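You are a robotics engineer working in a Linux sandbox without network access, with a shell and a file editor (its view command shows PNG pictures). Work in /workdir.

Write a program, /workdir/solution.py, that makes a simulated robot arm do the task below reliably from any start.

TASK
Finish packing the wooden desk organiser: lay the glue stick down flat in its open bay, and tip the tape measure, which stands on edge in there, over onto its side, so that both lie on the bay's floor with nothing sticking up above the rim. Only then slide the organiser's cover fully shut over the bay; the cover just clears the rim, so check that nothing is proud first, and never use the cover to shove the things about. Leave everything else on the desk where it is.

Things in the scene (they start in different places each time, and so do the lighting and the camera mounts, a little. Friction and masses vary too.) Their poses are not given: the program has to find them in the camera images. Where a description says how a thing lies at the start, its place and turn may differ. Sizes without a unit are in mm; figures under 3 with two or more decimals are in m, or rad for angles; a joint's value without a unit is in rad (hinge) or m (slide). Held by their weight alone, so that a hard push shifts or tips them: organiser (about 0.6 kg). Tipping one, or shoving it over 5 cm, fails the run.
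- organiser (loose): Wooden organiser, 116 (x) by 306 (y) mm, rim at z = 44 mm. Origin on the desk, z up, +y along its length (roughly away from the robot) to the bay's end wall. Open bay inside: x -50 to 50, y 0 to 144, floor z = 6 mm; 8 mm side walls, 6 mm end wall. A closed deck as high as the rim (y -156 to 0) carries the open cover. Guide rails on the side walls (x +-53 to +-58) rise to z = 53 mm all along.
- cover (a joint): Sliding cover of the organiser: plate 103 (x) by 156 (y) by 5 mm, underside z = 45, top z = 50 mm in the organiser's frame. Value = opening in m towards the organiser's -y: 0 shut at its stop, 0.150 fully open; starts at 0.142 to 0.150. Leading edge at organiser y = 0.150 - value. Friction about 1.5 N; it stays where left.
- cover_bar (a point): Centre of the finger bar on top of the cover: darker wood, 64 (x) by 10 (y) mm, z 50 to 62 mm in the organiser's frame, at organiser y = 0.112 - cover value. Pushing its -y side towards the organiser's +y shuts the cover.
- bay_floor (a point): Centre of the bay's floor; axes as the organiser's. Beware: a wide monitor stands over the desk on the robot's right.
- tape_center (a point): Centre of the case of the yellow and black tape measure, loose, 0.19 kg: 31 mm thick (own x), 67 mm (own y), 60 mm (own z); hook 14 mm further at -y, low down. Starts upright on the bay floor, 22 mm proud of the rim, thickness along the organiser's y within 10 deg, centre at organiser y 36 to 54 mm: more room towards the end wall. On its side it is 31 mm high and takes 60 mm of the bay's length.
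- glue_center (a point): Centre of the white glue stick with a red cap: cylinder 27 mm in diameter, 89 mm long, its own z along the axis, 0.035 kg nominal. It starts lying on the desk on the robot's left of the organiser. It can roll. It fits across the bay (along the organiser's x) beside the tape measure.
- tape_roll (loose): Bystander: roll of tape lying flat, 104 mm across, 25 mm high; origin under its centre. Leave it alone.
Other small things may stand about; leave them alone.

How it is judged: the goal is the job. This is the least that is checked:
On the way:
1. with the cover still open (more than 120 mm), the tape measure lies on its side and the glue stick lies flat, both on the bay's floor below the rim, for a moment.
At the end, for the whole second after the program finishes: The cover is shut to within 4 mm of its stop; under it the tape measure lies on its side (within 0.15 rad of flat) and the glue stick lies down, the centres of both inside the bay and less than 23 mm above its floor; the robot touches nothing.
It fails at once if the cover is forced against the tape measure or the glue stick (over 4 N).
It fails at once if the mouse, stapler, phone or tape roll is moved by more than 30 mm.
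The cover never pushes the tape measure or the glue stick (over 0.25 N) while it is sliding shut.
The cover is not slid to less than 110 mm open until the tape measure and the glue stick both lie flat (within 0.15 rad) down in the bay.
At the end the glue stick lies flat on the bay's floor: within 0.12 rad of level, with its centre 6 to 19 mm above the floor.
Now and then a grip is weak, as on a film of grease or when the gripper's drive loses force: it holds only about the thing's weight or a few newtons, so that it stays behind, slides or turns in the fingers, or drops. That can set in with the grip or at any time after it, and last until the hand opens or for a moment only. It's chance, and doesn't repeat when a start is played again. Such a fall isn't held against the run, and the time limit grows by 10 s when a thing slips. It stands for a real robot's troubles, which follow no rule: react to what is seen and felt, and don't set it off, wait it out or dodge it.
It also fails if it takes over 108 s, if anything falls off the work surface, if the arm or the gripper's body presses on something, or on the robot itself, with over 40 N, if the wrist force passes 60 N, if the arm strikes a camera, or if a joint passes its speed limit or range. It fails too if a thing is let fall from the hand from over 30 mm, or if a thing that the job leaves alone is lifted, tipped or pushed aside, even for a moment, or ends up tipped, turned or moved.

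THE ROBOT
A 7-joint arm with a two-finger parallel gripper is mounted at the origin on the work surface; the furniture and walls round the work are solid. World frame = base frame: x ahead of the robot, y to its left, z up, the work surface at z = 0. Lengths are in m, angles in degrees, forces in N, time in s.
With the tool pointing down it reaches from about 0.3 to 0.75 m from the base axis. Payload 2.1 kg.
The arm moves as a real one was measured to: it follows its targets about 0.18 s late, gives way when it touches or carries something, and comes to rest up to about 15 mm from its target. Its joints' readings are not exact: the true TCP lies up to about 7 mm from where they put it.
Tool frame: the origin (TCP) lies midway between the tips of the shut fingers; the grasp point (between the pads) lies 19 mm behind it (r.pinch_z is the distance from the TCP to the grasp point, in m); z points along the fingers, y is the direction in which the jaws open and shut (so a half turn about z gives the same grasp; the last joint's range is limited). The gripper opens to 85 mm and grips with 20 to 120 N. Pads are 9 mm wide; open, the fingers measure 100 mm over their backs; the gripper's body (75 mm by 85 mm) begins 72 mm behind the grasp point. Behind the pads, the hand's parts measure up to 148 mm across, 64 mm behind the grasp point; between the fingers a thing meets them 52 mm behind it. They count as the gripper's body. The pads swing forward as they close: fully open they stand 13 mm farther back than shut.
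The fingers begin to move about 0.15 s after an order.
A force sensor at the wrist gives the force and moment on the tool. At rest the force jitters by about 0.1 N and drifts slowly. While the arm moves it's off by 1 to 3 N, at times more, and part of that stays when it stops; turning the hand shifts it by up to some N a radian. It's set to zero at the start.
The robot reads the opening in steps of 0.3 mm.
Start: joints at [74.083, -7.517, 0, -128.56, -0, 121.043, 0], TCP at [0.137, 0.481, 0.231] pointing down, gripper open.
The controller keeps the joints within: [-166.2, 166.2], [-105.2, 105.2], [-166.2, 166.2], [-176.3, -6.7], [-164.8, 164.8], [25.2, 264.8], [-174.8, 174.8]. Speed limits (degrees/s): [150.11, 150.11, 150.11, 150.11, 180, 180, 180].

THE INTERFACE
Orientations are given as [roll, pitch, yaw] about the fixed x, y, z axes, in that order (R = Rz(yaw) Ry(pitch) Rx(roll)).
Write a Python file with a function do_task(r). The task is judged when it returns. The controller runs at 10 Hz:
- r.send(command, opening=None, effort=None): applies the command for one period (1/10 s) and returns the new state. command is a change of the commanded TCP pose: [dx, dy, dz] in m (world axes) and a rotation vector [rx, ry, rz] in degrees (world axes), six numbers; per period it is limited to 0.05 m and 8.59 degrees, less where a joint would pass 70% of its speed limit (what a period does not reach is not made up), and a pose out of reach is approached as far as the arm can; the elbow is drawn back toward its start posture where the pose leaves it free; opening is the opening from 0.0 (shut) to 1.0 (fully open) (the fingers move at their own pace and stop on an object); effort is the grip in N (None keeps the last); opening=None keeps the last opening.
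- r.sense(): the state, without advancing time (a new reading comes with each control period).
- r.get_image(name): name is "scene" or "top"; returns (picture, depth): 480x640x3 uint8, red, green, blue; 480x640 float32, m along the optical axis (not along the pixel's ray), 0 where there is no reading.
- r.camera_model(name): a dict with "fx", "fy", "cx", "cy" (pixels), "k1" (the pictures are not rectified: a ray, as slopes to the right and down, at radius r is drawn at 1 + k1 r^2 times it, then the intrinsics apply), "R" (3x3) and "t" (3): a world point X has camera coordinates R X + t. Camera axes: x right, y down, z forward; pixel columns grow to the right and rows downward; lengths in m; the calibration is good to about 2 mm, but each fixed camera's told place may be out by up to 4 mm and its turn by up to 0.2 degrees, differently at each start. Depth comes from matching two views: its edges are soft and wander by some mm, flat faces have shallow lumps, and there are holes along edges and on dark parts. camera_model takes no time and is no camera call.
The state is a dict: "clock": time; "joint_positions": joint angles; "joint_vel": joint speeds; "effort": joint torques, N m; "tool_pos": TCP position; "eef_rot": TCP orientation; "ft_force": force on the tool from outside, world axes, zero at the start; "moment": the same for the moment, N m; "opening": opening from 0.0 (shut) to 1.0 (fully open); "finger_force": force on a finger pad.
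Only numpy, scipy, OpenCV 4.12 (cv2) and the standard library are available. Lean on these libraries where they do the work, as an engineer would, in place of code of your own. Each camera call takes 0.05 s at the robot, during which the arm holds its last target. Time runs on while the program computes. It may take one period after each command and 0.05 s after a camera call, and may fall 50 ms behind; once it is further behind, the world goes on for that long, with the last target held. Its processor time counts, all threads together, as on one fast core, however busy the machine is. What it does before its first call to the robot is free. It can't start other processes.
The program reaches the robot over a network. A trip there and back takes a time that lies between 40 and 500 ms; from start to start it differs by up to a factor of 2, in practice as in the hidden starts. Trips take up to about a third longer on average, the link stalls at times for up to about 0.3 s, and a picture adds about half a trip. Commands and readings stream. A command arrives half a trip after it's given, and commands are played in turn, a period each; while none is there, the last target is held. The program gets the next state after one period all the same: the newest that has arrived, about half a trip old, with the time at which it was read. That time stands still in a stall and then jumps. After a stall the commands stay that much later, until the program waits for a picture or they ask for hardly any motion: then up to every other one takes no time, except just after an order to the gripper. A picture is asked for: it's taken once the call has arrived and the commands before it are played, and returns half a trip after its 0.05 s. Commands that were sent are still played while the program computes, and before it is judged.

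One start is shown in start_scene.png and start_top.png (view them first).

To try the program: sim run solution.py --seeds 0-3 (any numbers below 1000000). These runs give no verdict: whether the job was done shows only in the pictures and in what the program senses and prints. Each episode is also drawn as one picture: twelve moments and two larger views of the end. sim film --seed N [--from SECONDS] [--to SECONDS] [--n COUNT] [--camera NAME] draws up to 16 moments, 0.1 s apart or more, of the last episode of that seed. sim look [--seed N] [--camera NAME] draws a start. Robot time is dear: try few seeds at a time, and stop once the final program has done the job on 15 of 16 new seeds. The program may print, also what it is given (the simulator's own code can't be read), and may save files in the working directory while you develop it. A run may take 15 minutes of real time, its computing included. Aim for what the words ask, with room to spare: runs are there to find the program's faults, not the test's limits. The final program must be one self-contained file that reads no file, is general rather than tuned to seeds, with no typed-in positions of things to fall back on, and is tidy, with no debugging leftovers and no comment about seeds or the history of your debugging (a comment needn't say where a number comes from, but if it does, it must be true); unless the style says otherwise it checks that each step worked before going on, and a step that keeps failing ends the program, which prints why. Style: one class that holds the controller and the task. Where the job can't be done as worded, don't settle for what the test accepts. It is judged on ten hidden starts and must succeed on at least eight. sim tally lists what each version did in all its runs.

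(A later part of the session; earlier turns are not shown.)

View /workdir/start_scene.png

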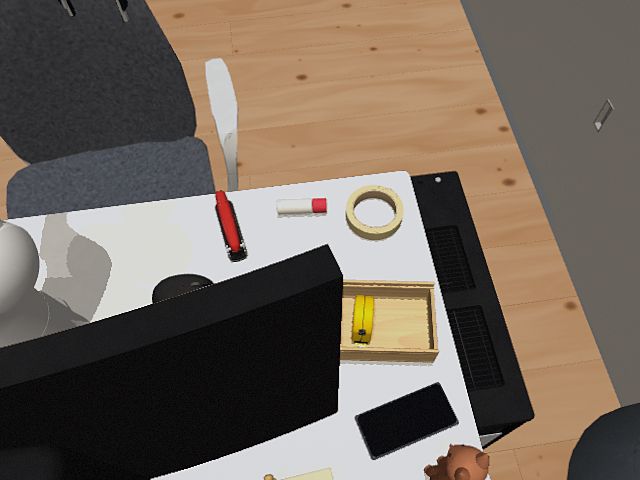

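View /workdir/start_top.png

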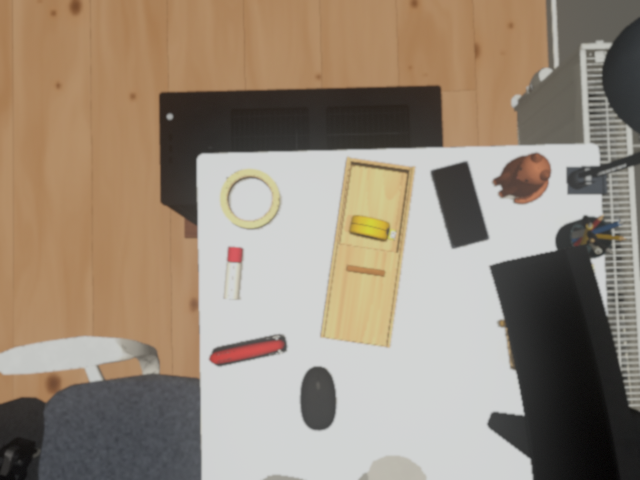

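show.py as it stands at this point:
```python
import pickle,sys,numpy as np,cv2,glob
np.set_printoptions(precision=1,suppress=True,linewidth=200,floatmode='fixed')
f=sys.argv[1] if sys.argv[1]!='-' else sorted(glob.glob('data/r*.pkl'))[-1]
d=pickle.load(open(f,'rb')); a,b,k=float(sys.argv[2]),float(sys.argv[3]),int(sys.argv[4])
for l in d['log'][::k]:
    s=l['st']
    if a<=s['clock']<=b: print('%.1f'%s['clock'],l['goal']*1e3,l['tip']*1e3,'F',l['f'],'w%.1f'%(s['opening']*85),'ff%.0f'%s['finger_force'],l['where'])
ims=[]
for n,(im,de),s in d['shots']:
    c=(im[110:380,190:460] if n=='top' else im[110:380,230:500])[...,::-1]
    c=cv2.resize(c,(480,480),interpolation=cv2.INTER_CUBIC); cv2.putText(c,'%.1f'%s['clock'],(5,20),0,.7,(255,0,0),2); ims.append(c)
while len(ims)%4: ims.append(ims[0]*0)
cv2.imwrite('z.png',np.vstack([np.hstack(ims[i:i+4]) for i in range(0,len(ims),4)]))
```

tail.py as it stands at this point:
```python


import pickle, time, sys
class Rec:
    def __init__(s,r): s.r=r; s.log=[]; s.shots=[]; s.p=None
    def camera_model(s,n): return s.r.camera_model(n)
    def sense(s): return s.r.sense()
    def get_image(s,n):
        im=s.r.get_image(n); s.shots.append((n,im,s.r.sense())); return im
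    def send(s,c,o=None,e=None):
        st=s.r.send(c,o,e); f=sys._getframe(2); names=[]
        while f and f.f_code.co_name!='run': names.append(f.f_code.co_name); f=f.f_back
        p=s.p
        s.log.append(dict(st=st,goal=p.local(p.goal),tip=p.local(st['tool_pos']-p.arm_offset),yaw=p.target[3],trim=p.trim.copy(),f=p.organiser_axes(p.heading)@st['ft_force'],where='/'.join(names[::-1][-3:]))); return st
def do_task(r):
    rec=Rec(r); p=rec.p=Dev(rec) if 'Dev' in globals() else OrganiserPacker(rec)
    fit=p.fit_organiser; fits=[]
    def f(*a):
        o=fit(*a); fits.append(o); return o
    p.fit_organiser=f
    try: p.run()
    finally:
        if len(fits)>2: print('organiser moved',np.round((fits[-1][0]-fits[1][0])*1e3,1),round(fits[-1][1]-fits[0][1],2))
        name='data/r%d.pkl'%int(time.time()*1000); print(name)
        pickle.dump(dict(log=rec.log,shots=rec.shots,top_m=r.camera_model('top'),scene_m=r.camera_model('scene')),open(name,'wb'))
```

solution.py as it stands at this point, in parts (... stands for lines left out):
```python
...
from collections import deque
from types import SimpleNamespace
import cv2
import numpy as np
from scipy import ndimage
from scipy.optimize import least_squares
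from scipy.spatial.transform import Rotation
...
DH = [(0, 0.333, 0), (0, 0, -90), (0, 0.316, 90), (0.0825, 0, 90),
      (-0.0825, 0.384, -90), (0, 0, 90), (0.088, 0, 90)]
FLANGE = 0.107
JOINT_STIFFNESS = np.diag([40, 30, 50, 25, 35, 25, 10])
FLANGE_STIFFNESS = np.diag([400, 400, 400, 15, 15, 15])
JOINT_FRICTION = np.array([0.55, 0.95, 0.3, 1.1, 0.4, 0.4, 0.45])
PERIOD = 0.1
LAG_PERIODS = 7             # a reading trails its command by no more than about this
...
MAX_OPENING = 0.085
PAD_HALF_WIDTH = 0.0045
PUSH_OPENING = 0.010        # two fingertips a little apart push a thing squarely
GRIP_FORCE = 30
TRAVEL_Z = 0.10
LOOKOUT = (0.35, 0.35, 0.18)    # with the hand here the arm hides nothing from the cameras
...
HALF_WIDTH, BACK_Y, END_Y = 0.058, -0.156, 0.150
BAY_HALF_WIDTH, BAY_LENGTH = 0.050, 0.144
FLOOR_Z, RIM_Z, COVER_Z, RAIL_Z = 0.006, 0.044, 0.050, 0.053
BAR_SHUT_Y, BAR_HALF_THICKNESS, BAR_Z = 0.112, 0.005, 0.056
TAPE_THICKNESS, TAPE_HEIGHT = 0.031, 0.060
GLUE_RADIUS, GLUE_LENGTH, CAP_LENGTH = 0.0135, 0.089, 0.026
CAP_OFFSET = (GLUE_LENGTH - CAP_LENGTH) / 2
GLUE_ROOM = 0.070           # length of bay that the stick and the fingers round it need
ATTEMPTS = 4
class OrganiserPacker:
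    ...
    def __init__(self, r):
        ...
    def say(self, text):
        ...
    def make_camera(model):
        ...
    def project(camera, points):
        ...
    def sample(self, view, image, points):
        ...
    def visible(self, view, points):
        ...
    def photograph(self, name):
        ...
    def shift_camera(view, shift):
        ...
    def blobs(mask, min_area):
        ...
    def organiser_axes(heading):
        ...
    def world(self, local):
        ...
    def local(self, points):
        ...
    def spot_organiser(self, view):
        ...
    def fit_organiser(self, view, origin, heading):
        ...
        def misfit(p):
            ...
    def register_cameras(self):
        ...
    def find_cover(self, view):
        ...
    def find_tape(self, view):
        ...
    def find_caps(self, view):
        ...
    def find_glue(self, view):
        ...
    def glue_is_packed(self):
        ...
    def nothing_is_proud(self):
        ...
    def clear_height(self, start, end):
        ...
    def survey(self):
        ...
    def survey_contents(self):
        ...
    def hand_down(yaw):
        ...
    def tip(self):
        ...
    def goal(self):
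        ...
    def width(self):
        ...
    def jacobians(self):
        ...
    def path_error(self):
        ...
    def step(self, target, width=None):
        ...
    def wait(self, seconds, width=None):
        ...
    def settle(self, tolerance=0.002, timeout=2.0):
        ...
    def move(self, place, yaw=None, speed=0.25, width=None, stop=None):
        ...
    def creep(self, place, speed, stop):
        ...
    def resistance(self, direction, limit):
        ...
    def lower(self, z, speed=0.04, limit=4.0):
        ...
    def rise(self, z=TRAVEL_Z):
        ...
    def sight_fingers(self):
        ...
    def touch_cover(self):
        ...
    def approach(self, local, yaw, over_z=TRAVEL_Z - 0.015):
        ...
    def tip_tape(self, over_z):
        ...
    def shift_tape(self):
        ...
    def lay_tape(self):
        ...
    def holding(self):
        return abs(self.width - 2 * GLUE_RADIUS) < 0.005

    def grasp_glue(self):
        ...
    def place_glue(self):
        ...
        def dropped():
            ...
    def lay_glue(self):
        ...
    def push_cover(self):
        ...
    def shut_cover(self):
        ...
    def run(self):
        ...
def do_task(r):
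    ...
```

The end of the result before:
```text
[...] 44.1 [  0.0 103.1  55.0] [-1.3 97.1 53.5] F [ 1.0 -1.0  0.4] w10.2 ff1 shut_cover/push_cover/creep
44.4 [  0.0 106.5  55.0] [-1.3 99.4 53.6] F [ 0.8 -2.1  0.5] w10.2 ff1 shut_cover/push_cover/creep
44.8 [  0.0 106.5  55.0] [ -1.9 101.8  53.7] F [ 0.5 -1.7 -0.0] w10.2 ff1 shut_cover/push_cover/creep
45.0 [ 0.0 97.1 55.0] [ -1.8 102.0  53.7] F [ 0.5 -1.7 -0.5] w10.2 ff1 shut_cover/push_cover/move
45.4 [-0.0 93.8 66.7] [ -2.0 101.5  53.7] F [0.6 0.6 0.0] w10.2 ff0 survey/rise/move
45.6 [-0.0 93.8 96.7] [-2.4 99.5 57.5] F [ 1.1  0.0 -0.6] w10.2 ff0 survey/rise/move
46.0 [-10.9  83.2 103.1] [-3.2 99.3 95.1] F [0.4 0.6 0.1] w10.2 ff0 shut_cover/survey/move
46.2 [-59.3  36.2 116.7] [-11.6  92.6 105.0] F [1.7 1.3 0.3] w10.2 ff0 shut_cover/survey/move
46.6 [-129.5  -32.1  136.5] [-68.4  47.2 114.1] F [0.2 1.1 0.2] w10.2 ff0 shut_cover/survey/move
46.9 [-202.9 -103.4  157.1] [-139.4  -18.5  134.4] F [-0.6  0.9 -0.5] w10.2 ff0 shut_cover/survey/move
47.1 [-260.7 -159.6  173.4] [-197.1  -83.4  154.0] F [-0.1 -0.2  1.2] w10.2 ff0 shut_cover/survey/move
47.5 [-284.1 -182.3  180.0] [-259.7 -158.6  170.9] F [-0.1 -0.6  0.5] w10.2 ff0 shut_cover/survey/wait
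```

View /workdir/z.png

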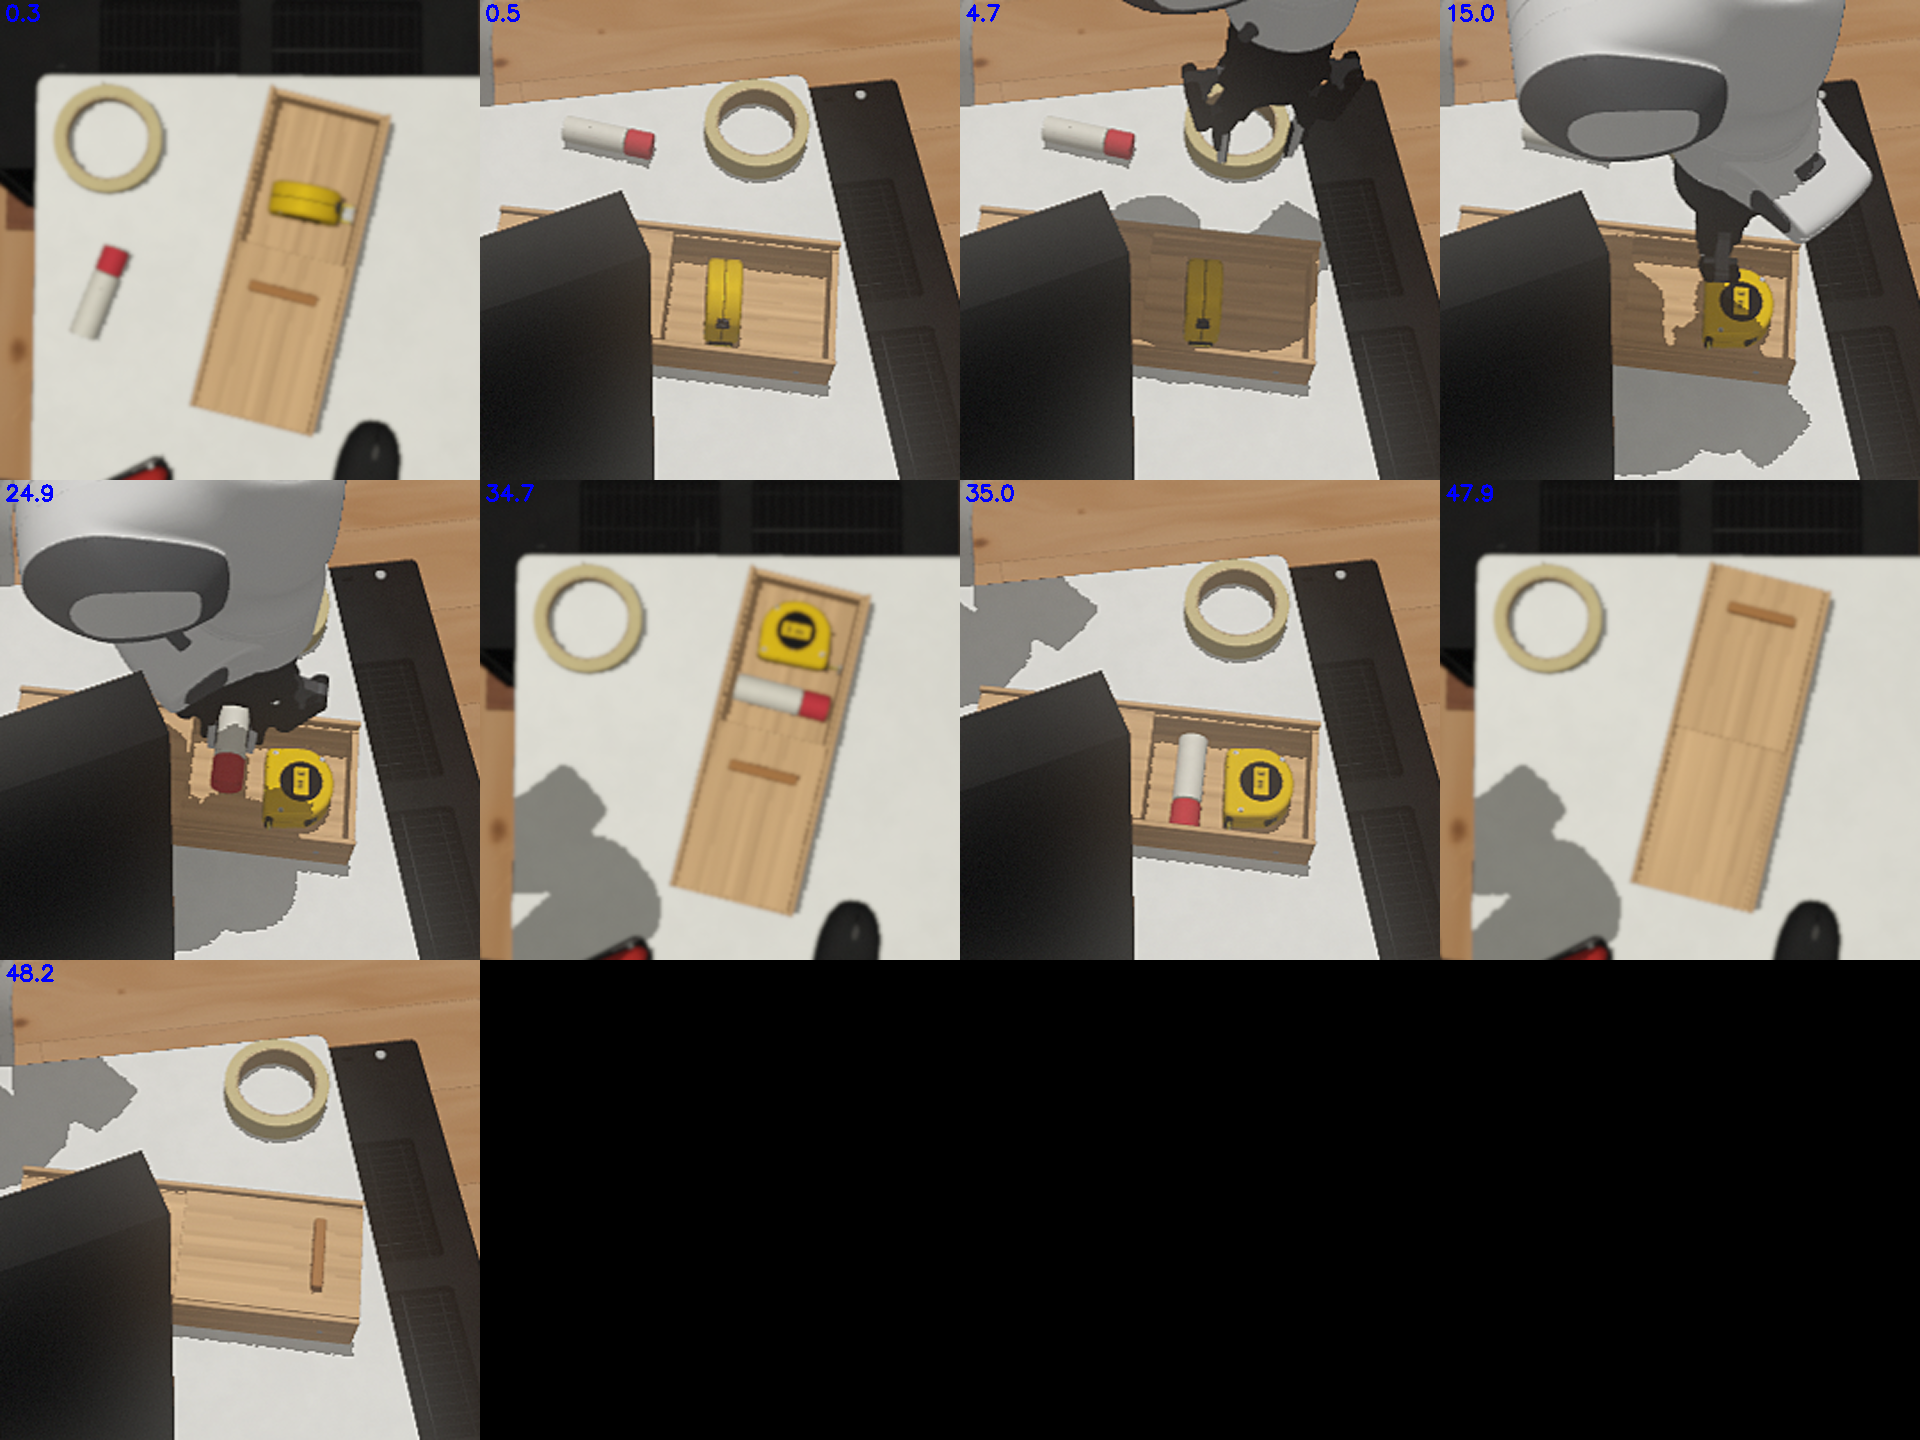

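```bash
cd /workdir; sim film --seed 0 --from 12.2 --to 14.6 --n 12 --camera scene; sed -i 's/return abs(self.width - 2 \* GLUE_RADIUS) < 0.005/return abs(self.width - 2 * GLUE_RADIUS) < 0.008/' solution.py
sed -i "s/if len(fits)>2: print('organiser moved'.*/if len(fits)>2: print('organiser moved',[(np.round((f[0]-fits[1][0])*1e3,1)[:2].tolist(),round(float(f[1]-fits[0][1]),1)) for f in fits[2:]])/" tail.py
python3 - <<'E'
s=open('/workdir/tail.py').read()
s=s.replace("    try: p.run()","""    sc=p.survey_contents
    def g():
        sc(); G=p.glue
        print('  glue',None if G is None else (np.round(p.local(G.centre)*1e3,1),np.round(G.axis@p.organiser_axes(p.heading).T,2)),'tape',np.round(p.tape.centre*1e3,1),round(p.tape.top*1e3,1),np.round(p.tape.slope,2),'turn %.0f cover %.1f'%(p.tape.turn,p.cover*1e3))
    p.survey_contents=g
    try: p.run()""")
open('/workdir/tail.py','w').write(s)
E
cat solution.py tail.py > dev.py; sim run dev.py --seeds 1-4
```

```text
picture: /workdir/pics/part_0_0.png
seed 1: ran (23.24 s, 0.31 s of it while the program computed)
  peaks (forces smoothed over 0.04 s; joint_speed as a share of its limit): {'wrist_N': 5.34, 'joint_speed': 0.37}
  printed:
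      glue (array([-215.3,   12.9,   11.1]), array([-0.23,  0.97, -0.03])) tape [-3.  41.3] 63.3 [-0.06 -0.29] turn -3 cover 143.5
    [  9.3 s] arm offset [1.8 0.8 3. ] mm
    [  9.3 s] tape measure: top 63 mm, y 28 to 56 mm
    [ 13.8 s] tape measure: top 184 mm, y 43 to 70 mm
    [ 21.5 s] giving up: the tape measure was not found in the bay
    data/r1799225725579.pkl
seed 2: ran (24.0 s, 0.18 s of it while the program computed)
  peaks (forces smoothed over 0.04 s; joint_speed as a share of its limit): {'wrist_N': 5.38, 'joint_speed': 0.37}
  printed:
      glue (array([-179.5, -134.8,   14. ]), array([0.36, 0.93, 0.01])) tape [-1.  48.6] 64.3 [ 0.01 -0.06] turn -5 cover 142.5
    [ 10.7 s] arm offset [ 7.  -5.7  3.1] mm
    [ 10.7 s] tape measure: top 64 mm, y 34 to 65 mm
    [ 15.4 s] tape measure: top 37 mm, y 68 to 126 mm
    [ 21.3 s] tape measure: top 38 mm, y 76 to 143 mm
    [ 21.3 s] tape measure: top 38 mm, y 71 to 143 mm
    [ 21.3 s] tape measure: top 38 mm, y 74 to 143 mm
    [ 21.3 s] giving up: the tape measure would not lie flat with room beside it
    data/r1799225732277.pkl
seed 3: ran (23.71 s, 0.19 s of it while the program computed)
  peaks (forces smoothed over 0.04 s; joint_speed as a share of its limit): {'wrist_N': 5.46, 'joint_speed': 0.37}
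  printed:
      glue (array([-140.5,   27.9,   12.1]), array([0.05, 1.  , 0.02])) tape [-5.6 45.4] 63.5 [0.08 0.12] turn -8 cover 142.0
    [  9.7 s] arm offset [ 4.5 -3.   3.1] mm
    [  9.7 s] tape measure: top 63 mm, y 31 to 59 mm
    [ 14.4 s] tape measure: top 38 mm, y 54 to 122 mm
    [ 21.2 s] tape measure: top 42 mm, y 61 to 143 mm
    [ 21.2 s] tape measure: top 39 mm, y 58 to 142 mm
    [ 21.2 s] tape measure: top 38 mm, y 58 to 143 mm
    [ 21.2 s] giving up: the tape measure would not lie flat with room beside it
    data/r1799225728109.pkl
seed 4: ran (23.52 s, 0.19 s of it while the program computed)
  peaks (forces smoothed over 0.04 s; joint_speed as a share of its limit): {'wrist_N': 6.44, 'joint_speed': 0.37}
  printed:
      glue (array([-252.3,   69. ,   12.8]), array([0.29, 0.95, 0.06])) tape [-1.9 48.1] 62.3 [-0.02  0.11] turn -3 cover 146.0
    [  9.7 s] arm offset [ 8.2 -0.1  3.1] mm
    [  9.7 s] tape measure: top 62 mm, y 33 to 63 mm
    [ 14.3 s] tape measure: top 196 mm, y 51 to 75 mm
    [ 21.3 s] tape measure: top 38 mm, y 69 to 93 mm
    [ 21.3 s] tape measure: top 38 mm, y 67 to 97 mm
    [ 21.3 s] tape measure: top 38 mm, y 68 to 98 mm
    [ 21.3 s] giving up: the tape measure would not lie flat with room beside it
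    data/r1799225735504.pkl
seed 1 drawn, picture: /workdir/pics/film_14_1.png
seed 2 drawn, picture: /workdir/pics/film_14_2.png
seed 3 drawn, picture: /workdir/pics/film_14_3.png
seed 4 drawn, picture: /workdir/pics/film_14_4.png
4 run
```

View /workdir/pics/part_0_0.png

```bash
cd /workdir; for f in 25579 32277 28109 35504; do python3 show.py data/r17992257$f.pkl 0 0 1; cp z.png z$f.png; done; python3 -c "
import cv2,numpy as np
r=[]
for f in '25579 32277 28109 35504'.split():
    i=cv2.imread('z%s.png'%f); r.append(np.hstack([i[:480,480:],i[480:960,:480]]))
cv2.imwrite('z.png',np.vstack(r))"; python3 show.py data/r1799225728109.pkl 11 22 2; python3 -c "
import cv2,numpy as np
r=[]
for f in '25579 32277 28109 35504'.split():
    i=cv2.imread('z%s.png'%f); r.append(np.hstack([i[:480,480:],i[480:960,:480]]))
cv2.imwrite('z.png',np.vstack(r))"
```

View /workdir/z.png

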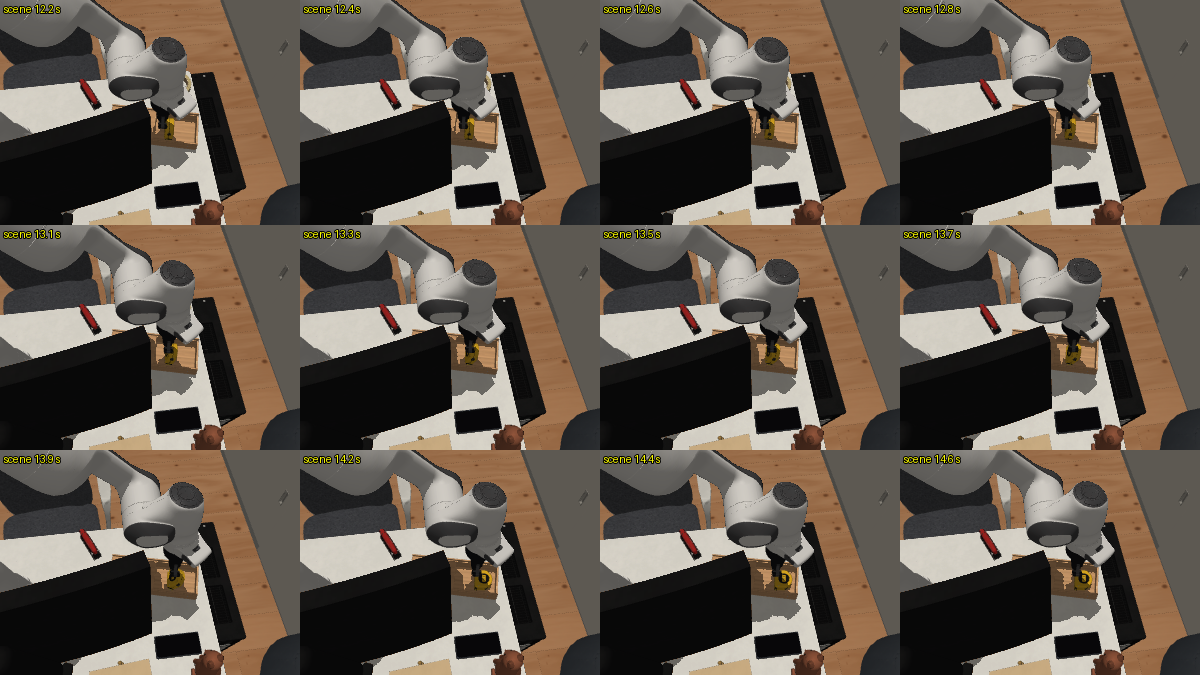

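```text
11.2 [-9.6 17.7 54.0] [-10.7  18.1  54.6] F [ 0.2 -0.1 -0.3] w10.2 ff0 approach/lower/creep
11.4 [-9.6 17.7 54.0] [-10.0  18.1  54.3] F [ 0.0 -0.1 -0.1] w10.2 ff0 approach/lower/creep
11.6 [-9.6 17.7 54.0] [-9.5 17.8 53.7] F [ 0.1 -0.4 -0.4] w10.2 ff0 lay_tape/tip_tape/settle
11.8 [-9.4 19.2 54.0] [-9.3 17.8 53.7] F [ 0.3 -0.2 -0.3] w10.2 ff0 lay_tape/tip_tape/move
12.0 [-8.8 23.6 54.0] [-9.4 17.8 53.7] F [ 0.0 -0.1 -0.5] w10.2 ff0 lay_tape/tip_tape/creep
12.2 [-8.1 28.0 55.8] [-8.8 20.7 54.1] F [ 0.4 -0.3 -0.1] w10.2 ff0 lay_tape/tip_tape/creep
12.4 [-7.5 32.5 57.5] [-7.9 24.5 54.9] F [ 0.2 -0.5  0.1] w10.2 ff0 lay_tape/tip_tape/creep
12.6 [-6.8 37.0 59.3] [-7.1 29.1 56.6] F [-0.0 -0.4 -0.2] w10.2 ff0 lay_tape/tip_tape/creep
12.8 [-6.2 41.4 61.0] [-6.8 33.5 58.1] F [ 0.1 -0.4 -0.2] w10.2 ff0 lay_tape/tip_tape/creep
12.9 [-5.6 45.9 62.8] [-6.5 36.8 59.2] F [-0.0  0.2 -0.4] w10.2 ff0 lay_tape/tip_tape/creep
13.2 [-4.9 50.3 64.5] [-6.0 43.0 61.6] F [ 0.1 -0.3 -0.3] w10.2 ff0 lay_tape/tip_tape/creep
13.4 [-4.3 54.8 66.2] [-5.6 47.5 63.4] F [ 0.3 -0.1 -0.4] w10.2 ff0 lay_tape/tip_tape/creep
13.6 [-3.6 59.2 68.0] [-5.0 52.1 65.2] F [ 0.5 -0.1 -1.1] w10.2 ff0 lay_tape/tip_tape/creep
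13.8 [-3.6 59.2 68.0] [-4.4 56.7 67.1] F [ 0.4 -0.4  0.1] w10.2 ff0 lay_tape/tip_tape/creep
14.0 [-3.6 59.2 68.0] [-4.0 59.5 67.9] F [ 0.1 -0.2 -0.1] w10.2 ff0 lay_tape/rise/move
14.2 [-3.6 59.2 79.3] [-4.0 59.8 67.6] F [ 0.0 -0.2 -0.3] w10.2 ff0 lay_tape/rise/move
14.4 [-3.6 59.2 96.7] [-4.2 60.0 69.4] F [ 0.3 -0.2 -0.6] w10.2 ff0 lay_tape/rise/move
14.9 [-2.0 56.8 98.4] [ -4.9  61.7 101.4] F [ 0.3 -0.2  0.1] w10.2 ff0 shift_tape/approach/move
15.2 [ 6.5 44.3 90.3] [ -3.8  60.5 100.3] F [0.0 0.3 0.3] w10.2 ff0 shift_tape/approach/move
15.4 [12.0 36.2 85.0] [-1.6 57.8 97.5] F [-0.2  0.7  0.1] w10.2 ff0 shift_tape/approach/settle
15.6 [12.0 36.2 85.0] [ 4.4 50.1 90.4] F [ 0.2  0.2 -0.7] w10.2 ff0 shift_tape/approach/settle
15.8 [12.0 36.2 85.0] [11.8 39.8 82.7] F [ 0.5 -0.2 -1.0] w10.2 ff0 shift_tape/approach/settle
16.0 [12.0 36.2 85.0] [13.0 36.5 82.0] F [ 0.5  0.2 -0.3] w10.2 ff0 shift_tape/approach/settle
16.1 [12.0 36.2 85.0] [12.3 36.2 83.4] F [ 0.2 -0.0 -0.3] w10.2 ff0 shift_tape/approach/settle
16.4 [12.0 36.2 85.0] [11.8 35.8 84.4] F [ 0.3  0.1 -0.3] w10.2 ff0 shift_tape/approach/settle
16.6 [12.0 36.2 81.0] [11.3 35.3 85.3] F [ 0.1  0.1 -0.2] w10.2 ff0 approach/lower/creep
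16.8 [12.0 36.2 73.1] [11.2 35.2 85.9] F [ 0.3 -0.1 -0.4] w10.2 ff0 approach/lower/creep
16.9 [12.0 36.2 65.2] [11.3 35.0 85.4] F [-0.4 -0.3  0.0] w10.2 ff0 approach/lower/creep
17.2 [12.0 36.2 57.2] [11.8 34.3 78.2] F [-0.2  0.2 -0.6] w10.2 ff0 approach/lower/creep
17.4 [12.0 36.2 49.3] [12.3 34.2 69.6] F [ 0.5 -0.1 -0.4] w10.2 ff0 approach/lower/creep
17.6 [12.0 36.2 41.3] [12.7 34.6 60.7] F [-0.0 -0.2 -0.2] w10.2 ff0 approach/lower/creep
17.8 [12.0 36.2 33.4] [13.1 34.8 53.3] F [ 0.2  0.5 -0.1] w10.2 ff0 approach/lower/creep
18.0 [12.0 36.2 25.5] [13.2 34.9 44.5] F [ 0.1  0.2 -0.1] w10.2 ff0 approach/lower/creep
18.2 [12.0 36.2 21.5] [13.4 34.8 36.4] F [ 0.7  0.5 -0.2] w10.2 ff0 approach/lower/creep
18.4 [12.0 36.2 21.5] [13.5 34.7 28.5] F [-0.0 -0.1 -0.0] w10.2 ff0 approach/lower/creep
18.5 [12.0 39.0 21.5] [13.6 34.2 23.3] F [ 0.1  0.5 -0.3] w10.2 ff0 lay_tape/shift_tape/creep
18.8 [12.0 44.6 21.5] [13.2 34.0 21.7] F [ 0.2 -0.0 -0.4] w10.2 ff0 lay_tape/shift_tape/creep
19.0 [12.0 50.2 21.5] [12.6 37.6 23.1] F [ 0.1 -0.2  0.0] w10.2 ff0 lay_tape/shift_tape/creep
19.2 [12.0 55.8 21.5] [12.2 43.6 23.9] F [ 0.4  0.1 -0.4] w10.2 ff0 lay_tape/shift_tape/creep
19.3 [12.0 61.5 21.5] [11.9 49.0 23.5] F [ 0.4 -0.1 -0.1] w10.2 ff0 lay_tape/shift_tape/creep
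19.6 [12.0 67.1 21.5] [11.9 55.2 23.0] F [ 0.3 -0.2  0.4] w10.2 ff0 lay_tape/shift_tape/creep
19.8 [12.0 72.7 21.5] [12.3 60.1 23.0] F [ 0.5 -0.3  0.2] w10.2 ff0 lay_tape/shift_tape/creep
20.0 [12.0 75.5 21.5] [12.1 65.9 22.9] F [ 0.2 -1.1  1.2] w10.2 ff1 lay_tape/shift_tape/creep
20.1 [12.0 75.5 21.5] [12.2 70.8 22.9] F [ 0.6 -1.2  0.7] w10.2 ff1 lay_tape/shift_tape/creep
20.3 [12.0 72.2 21.5] [12.3 75.4 22.7] F [ 0.1 -1.0  0.9] w10.2 ff1 lay_tape/shift_tape/move
20.6 [12.0 62.8 21.5] [12.3 76.6 21.4] F [ 0.4 -0.8  0.8] w10.2 ff1 lay_tape/rise/move
20.7 [12.0 62.8 37.1] [12.3 76.2 21.1] F [ 0.3 -0.1  0.1] w10.2 ff0 lay_tape/rise/move
21.0 [12.0 62.8 69.1] [12.0 69.2 17.6] F [-0.0 -0.2 -0.9] w10.2 ff0 lay_tape/rise/move
21.2 [12.0 62.8 95.7] [11.9 67.0 26.1] F [ 0.0  0.7 -1.2] w10.2 ff0 lay_tape/rise/move
```

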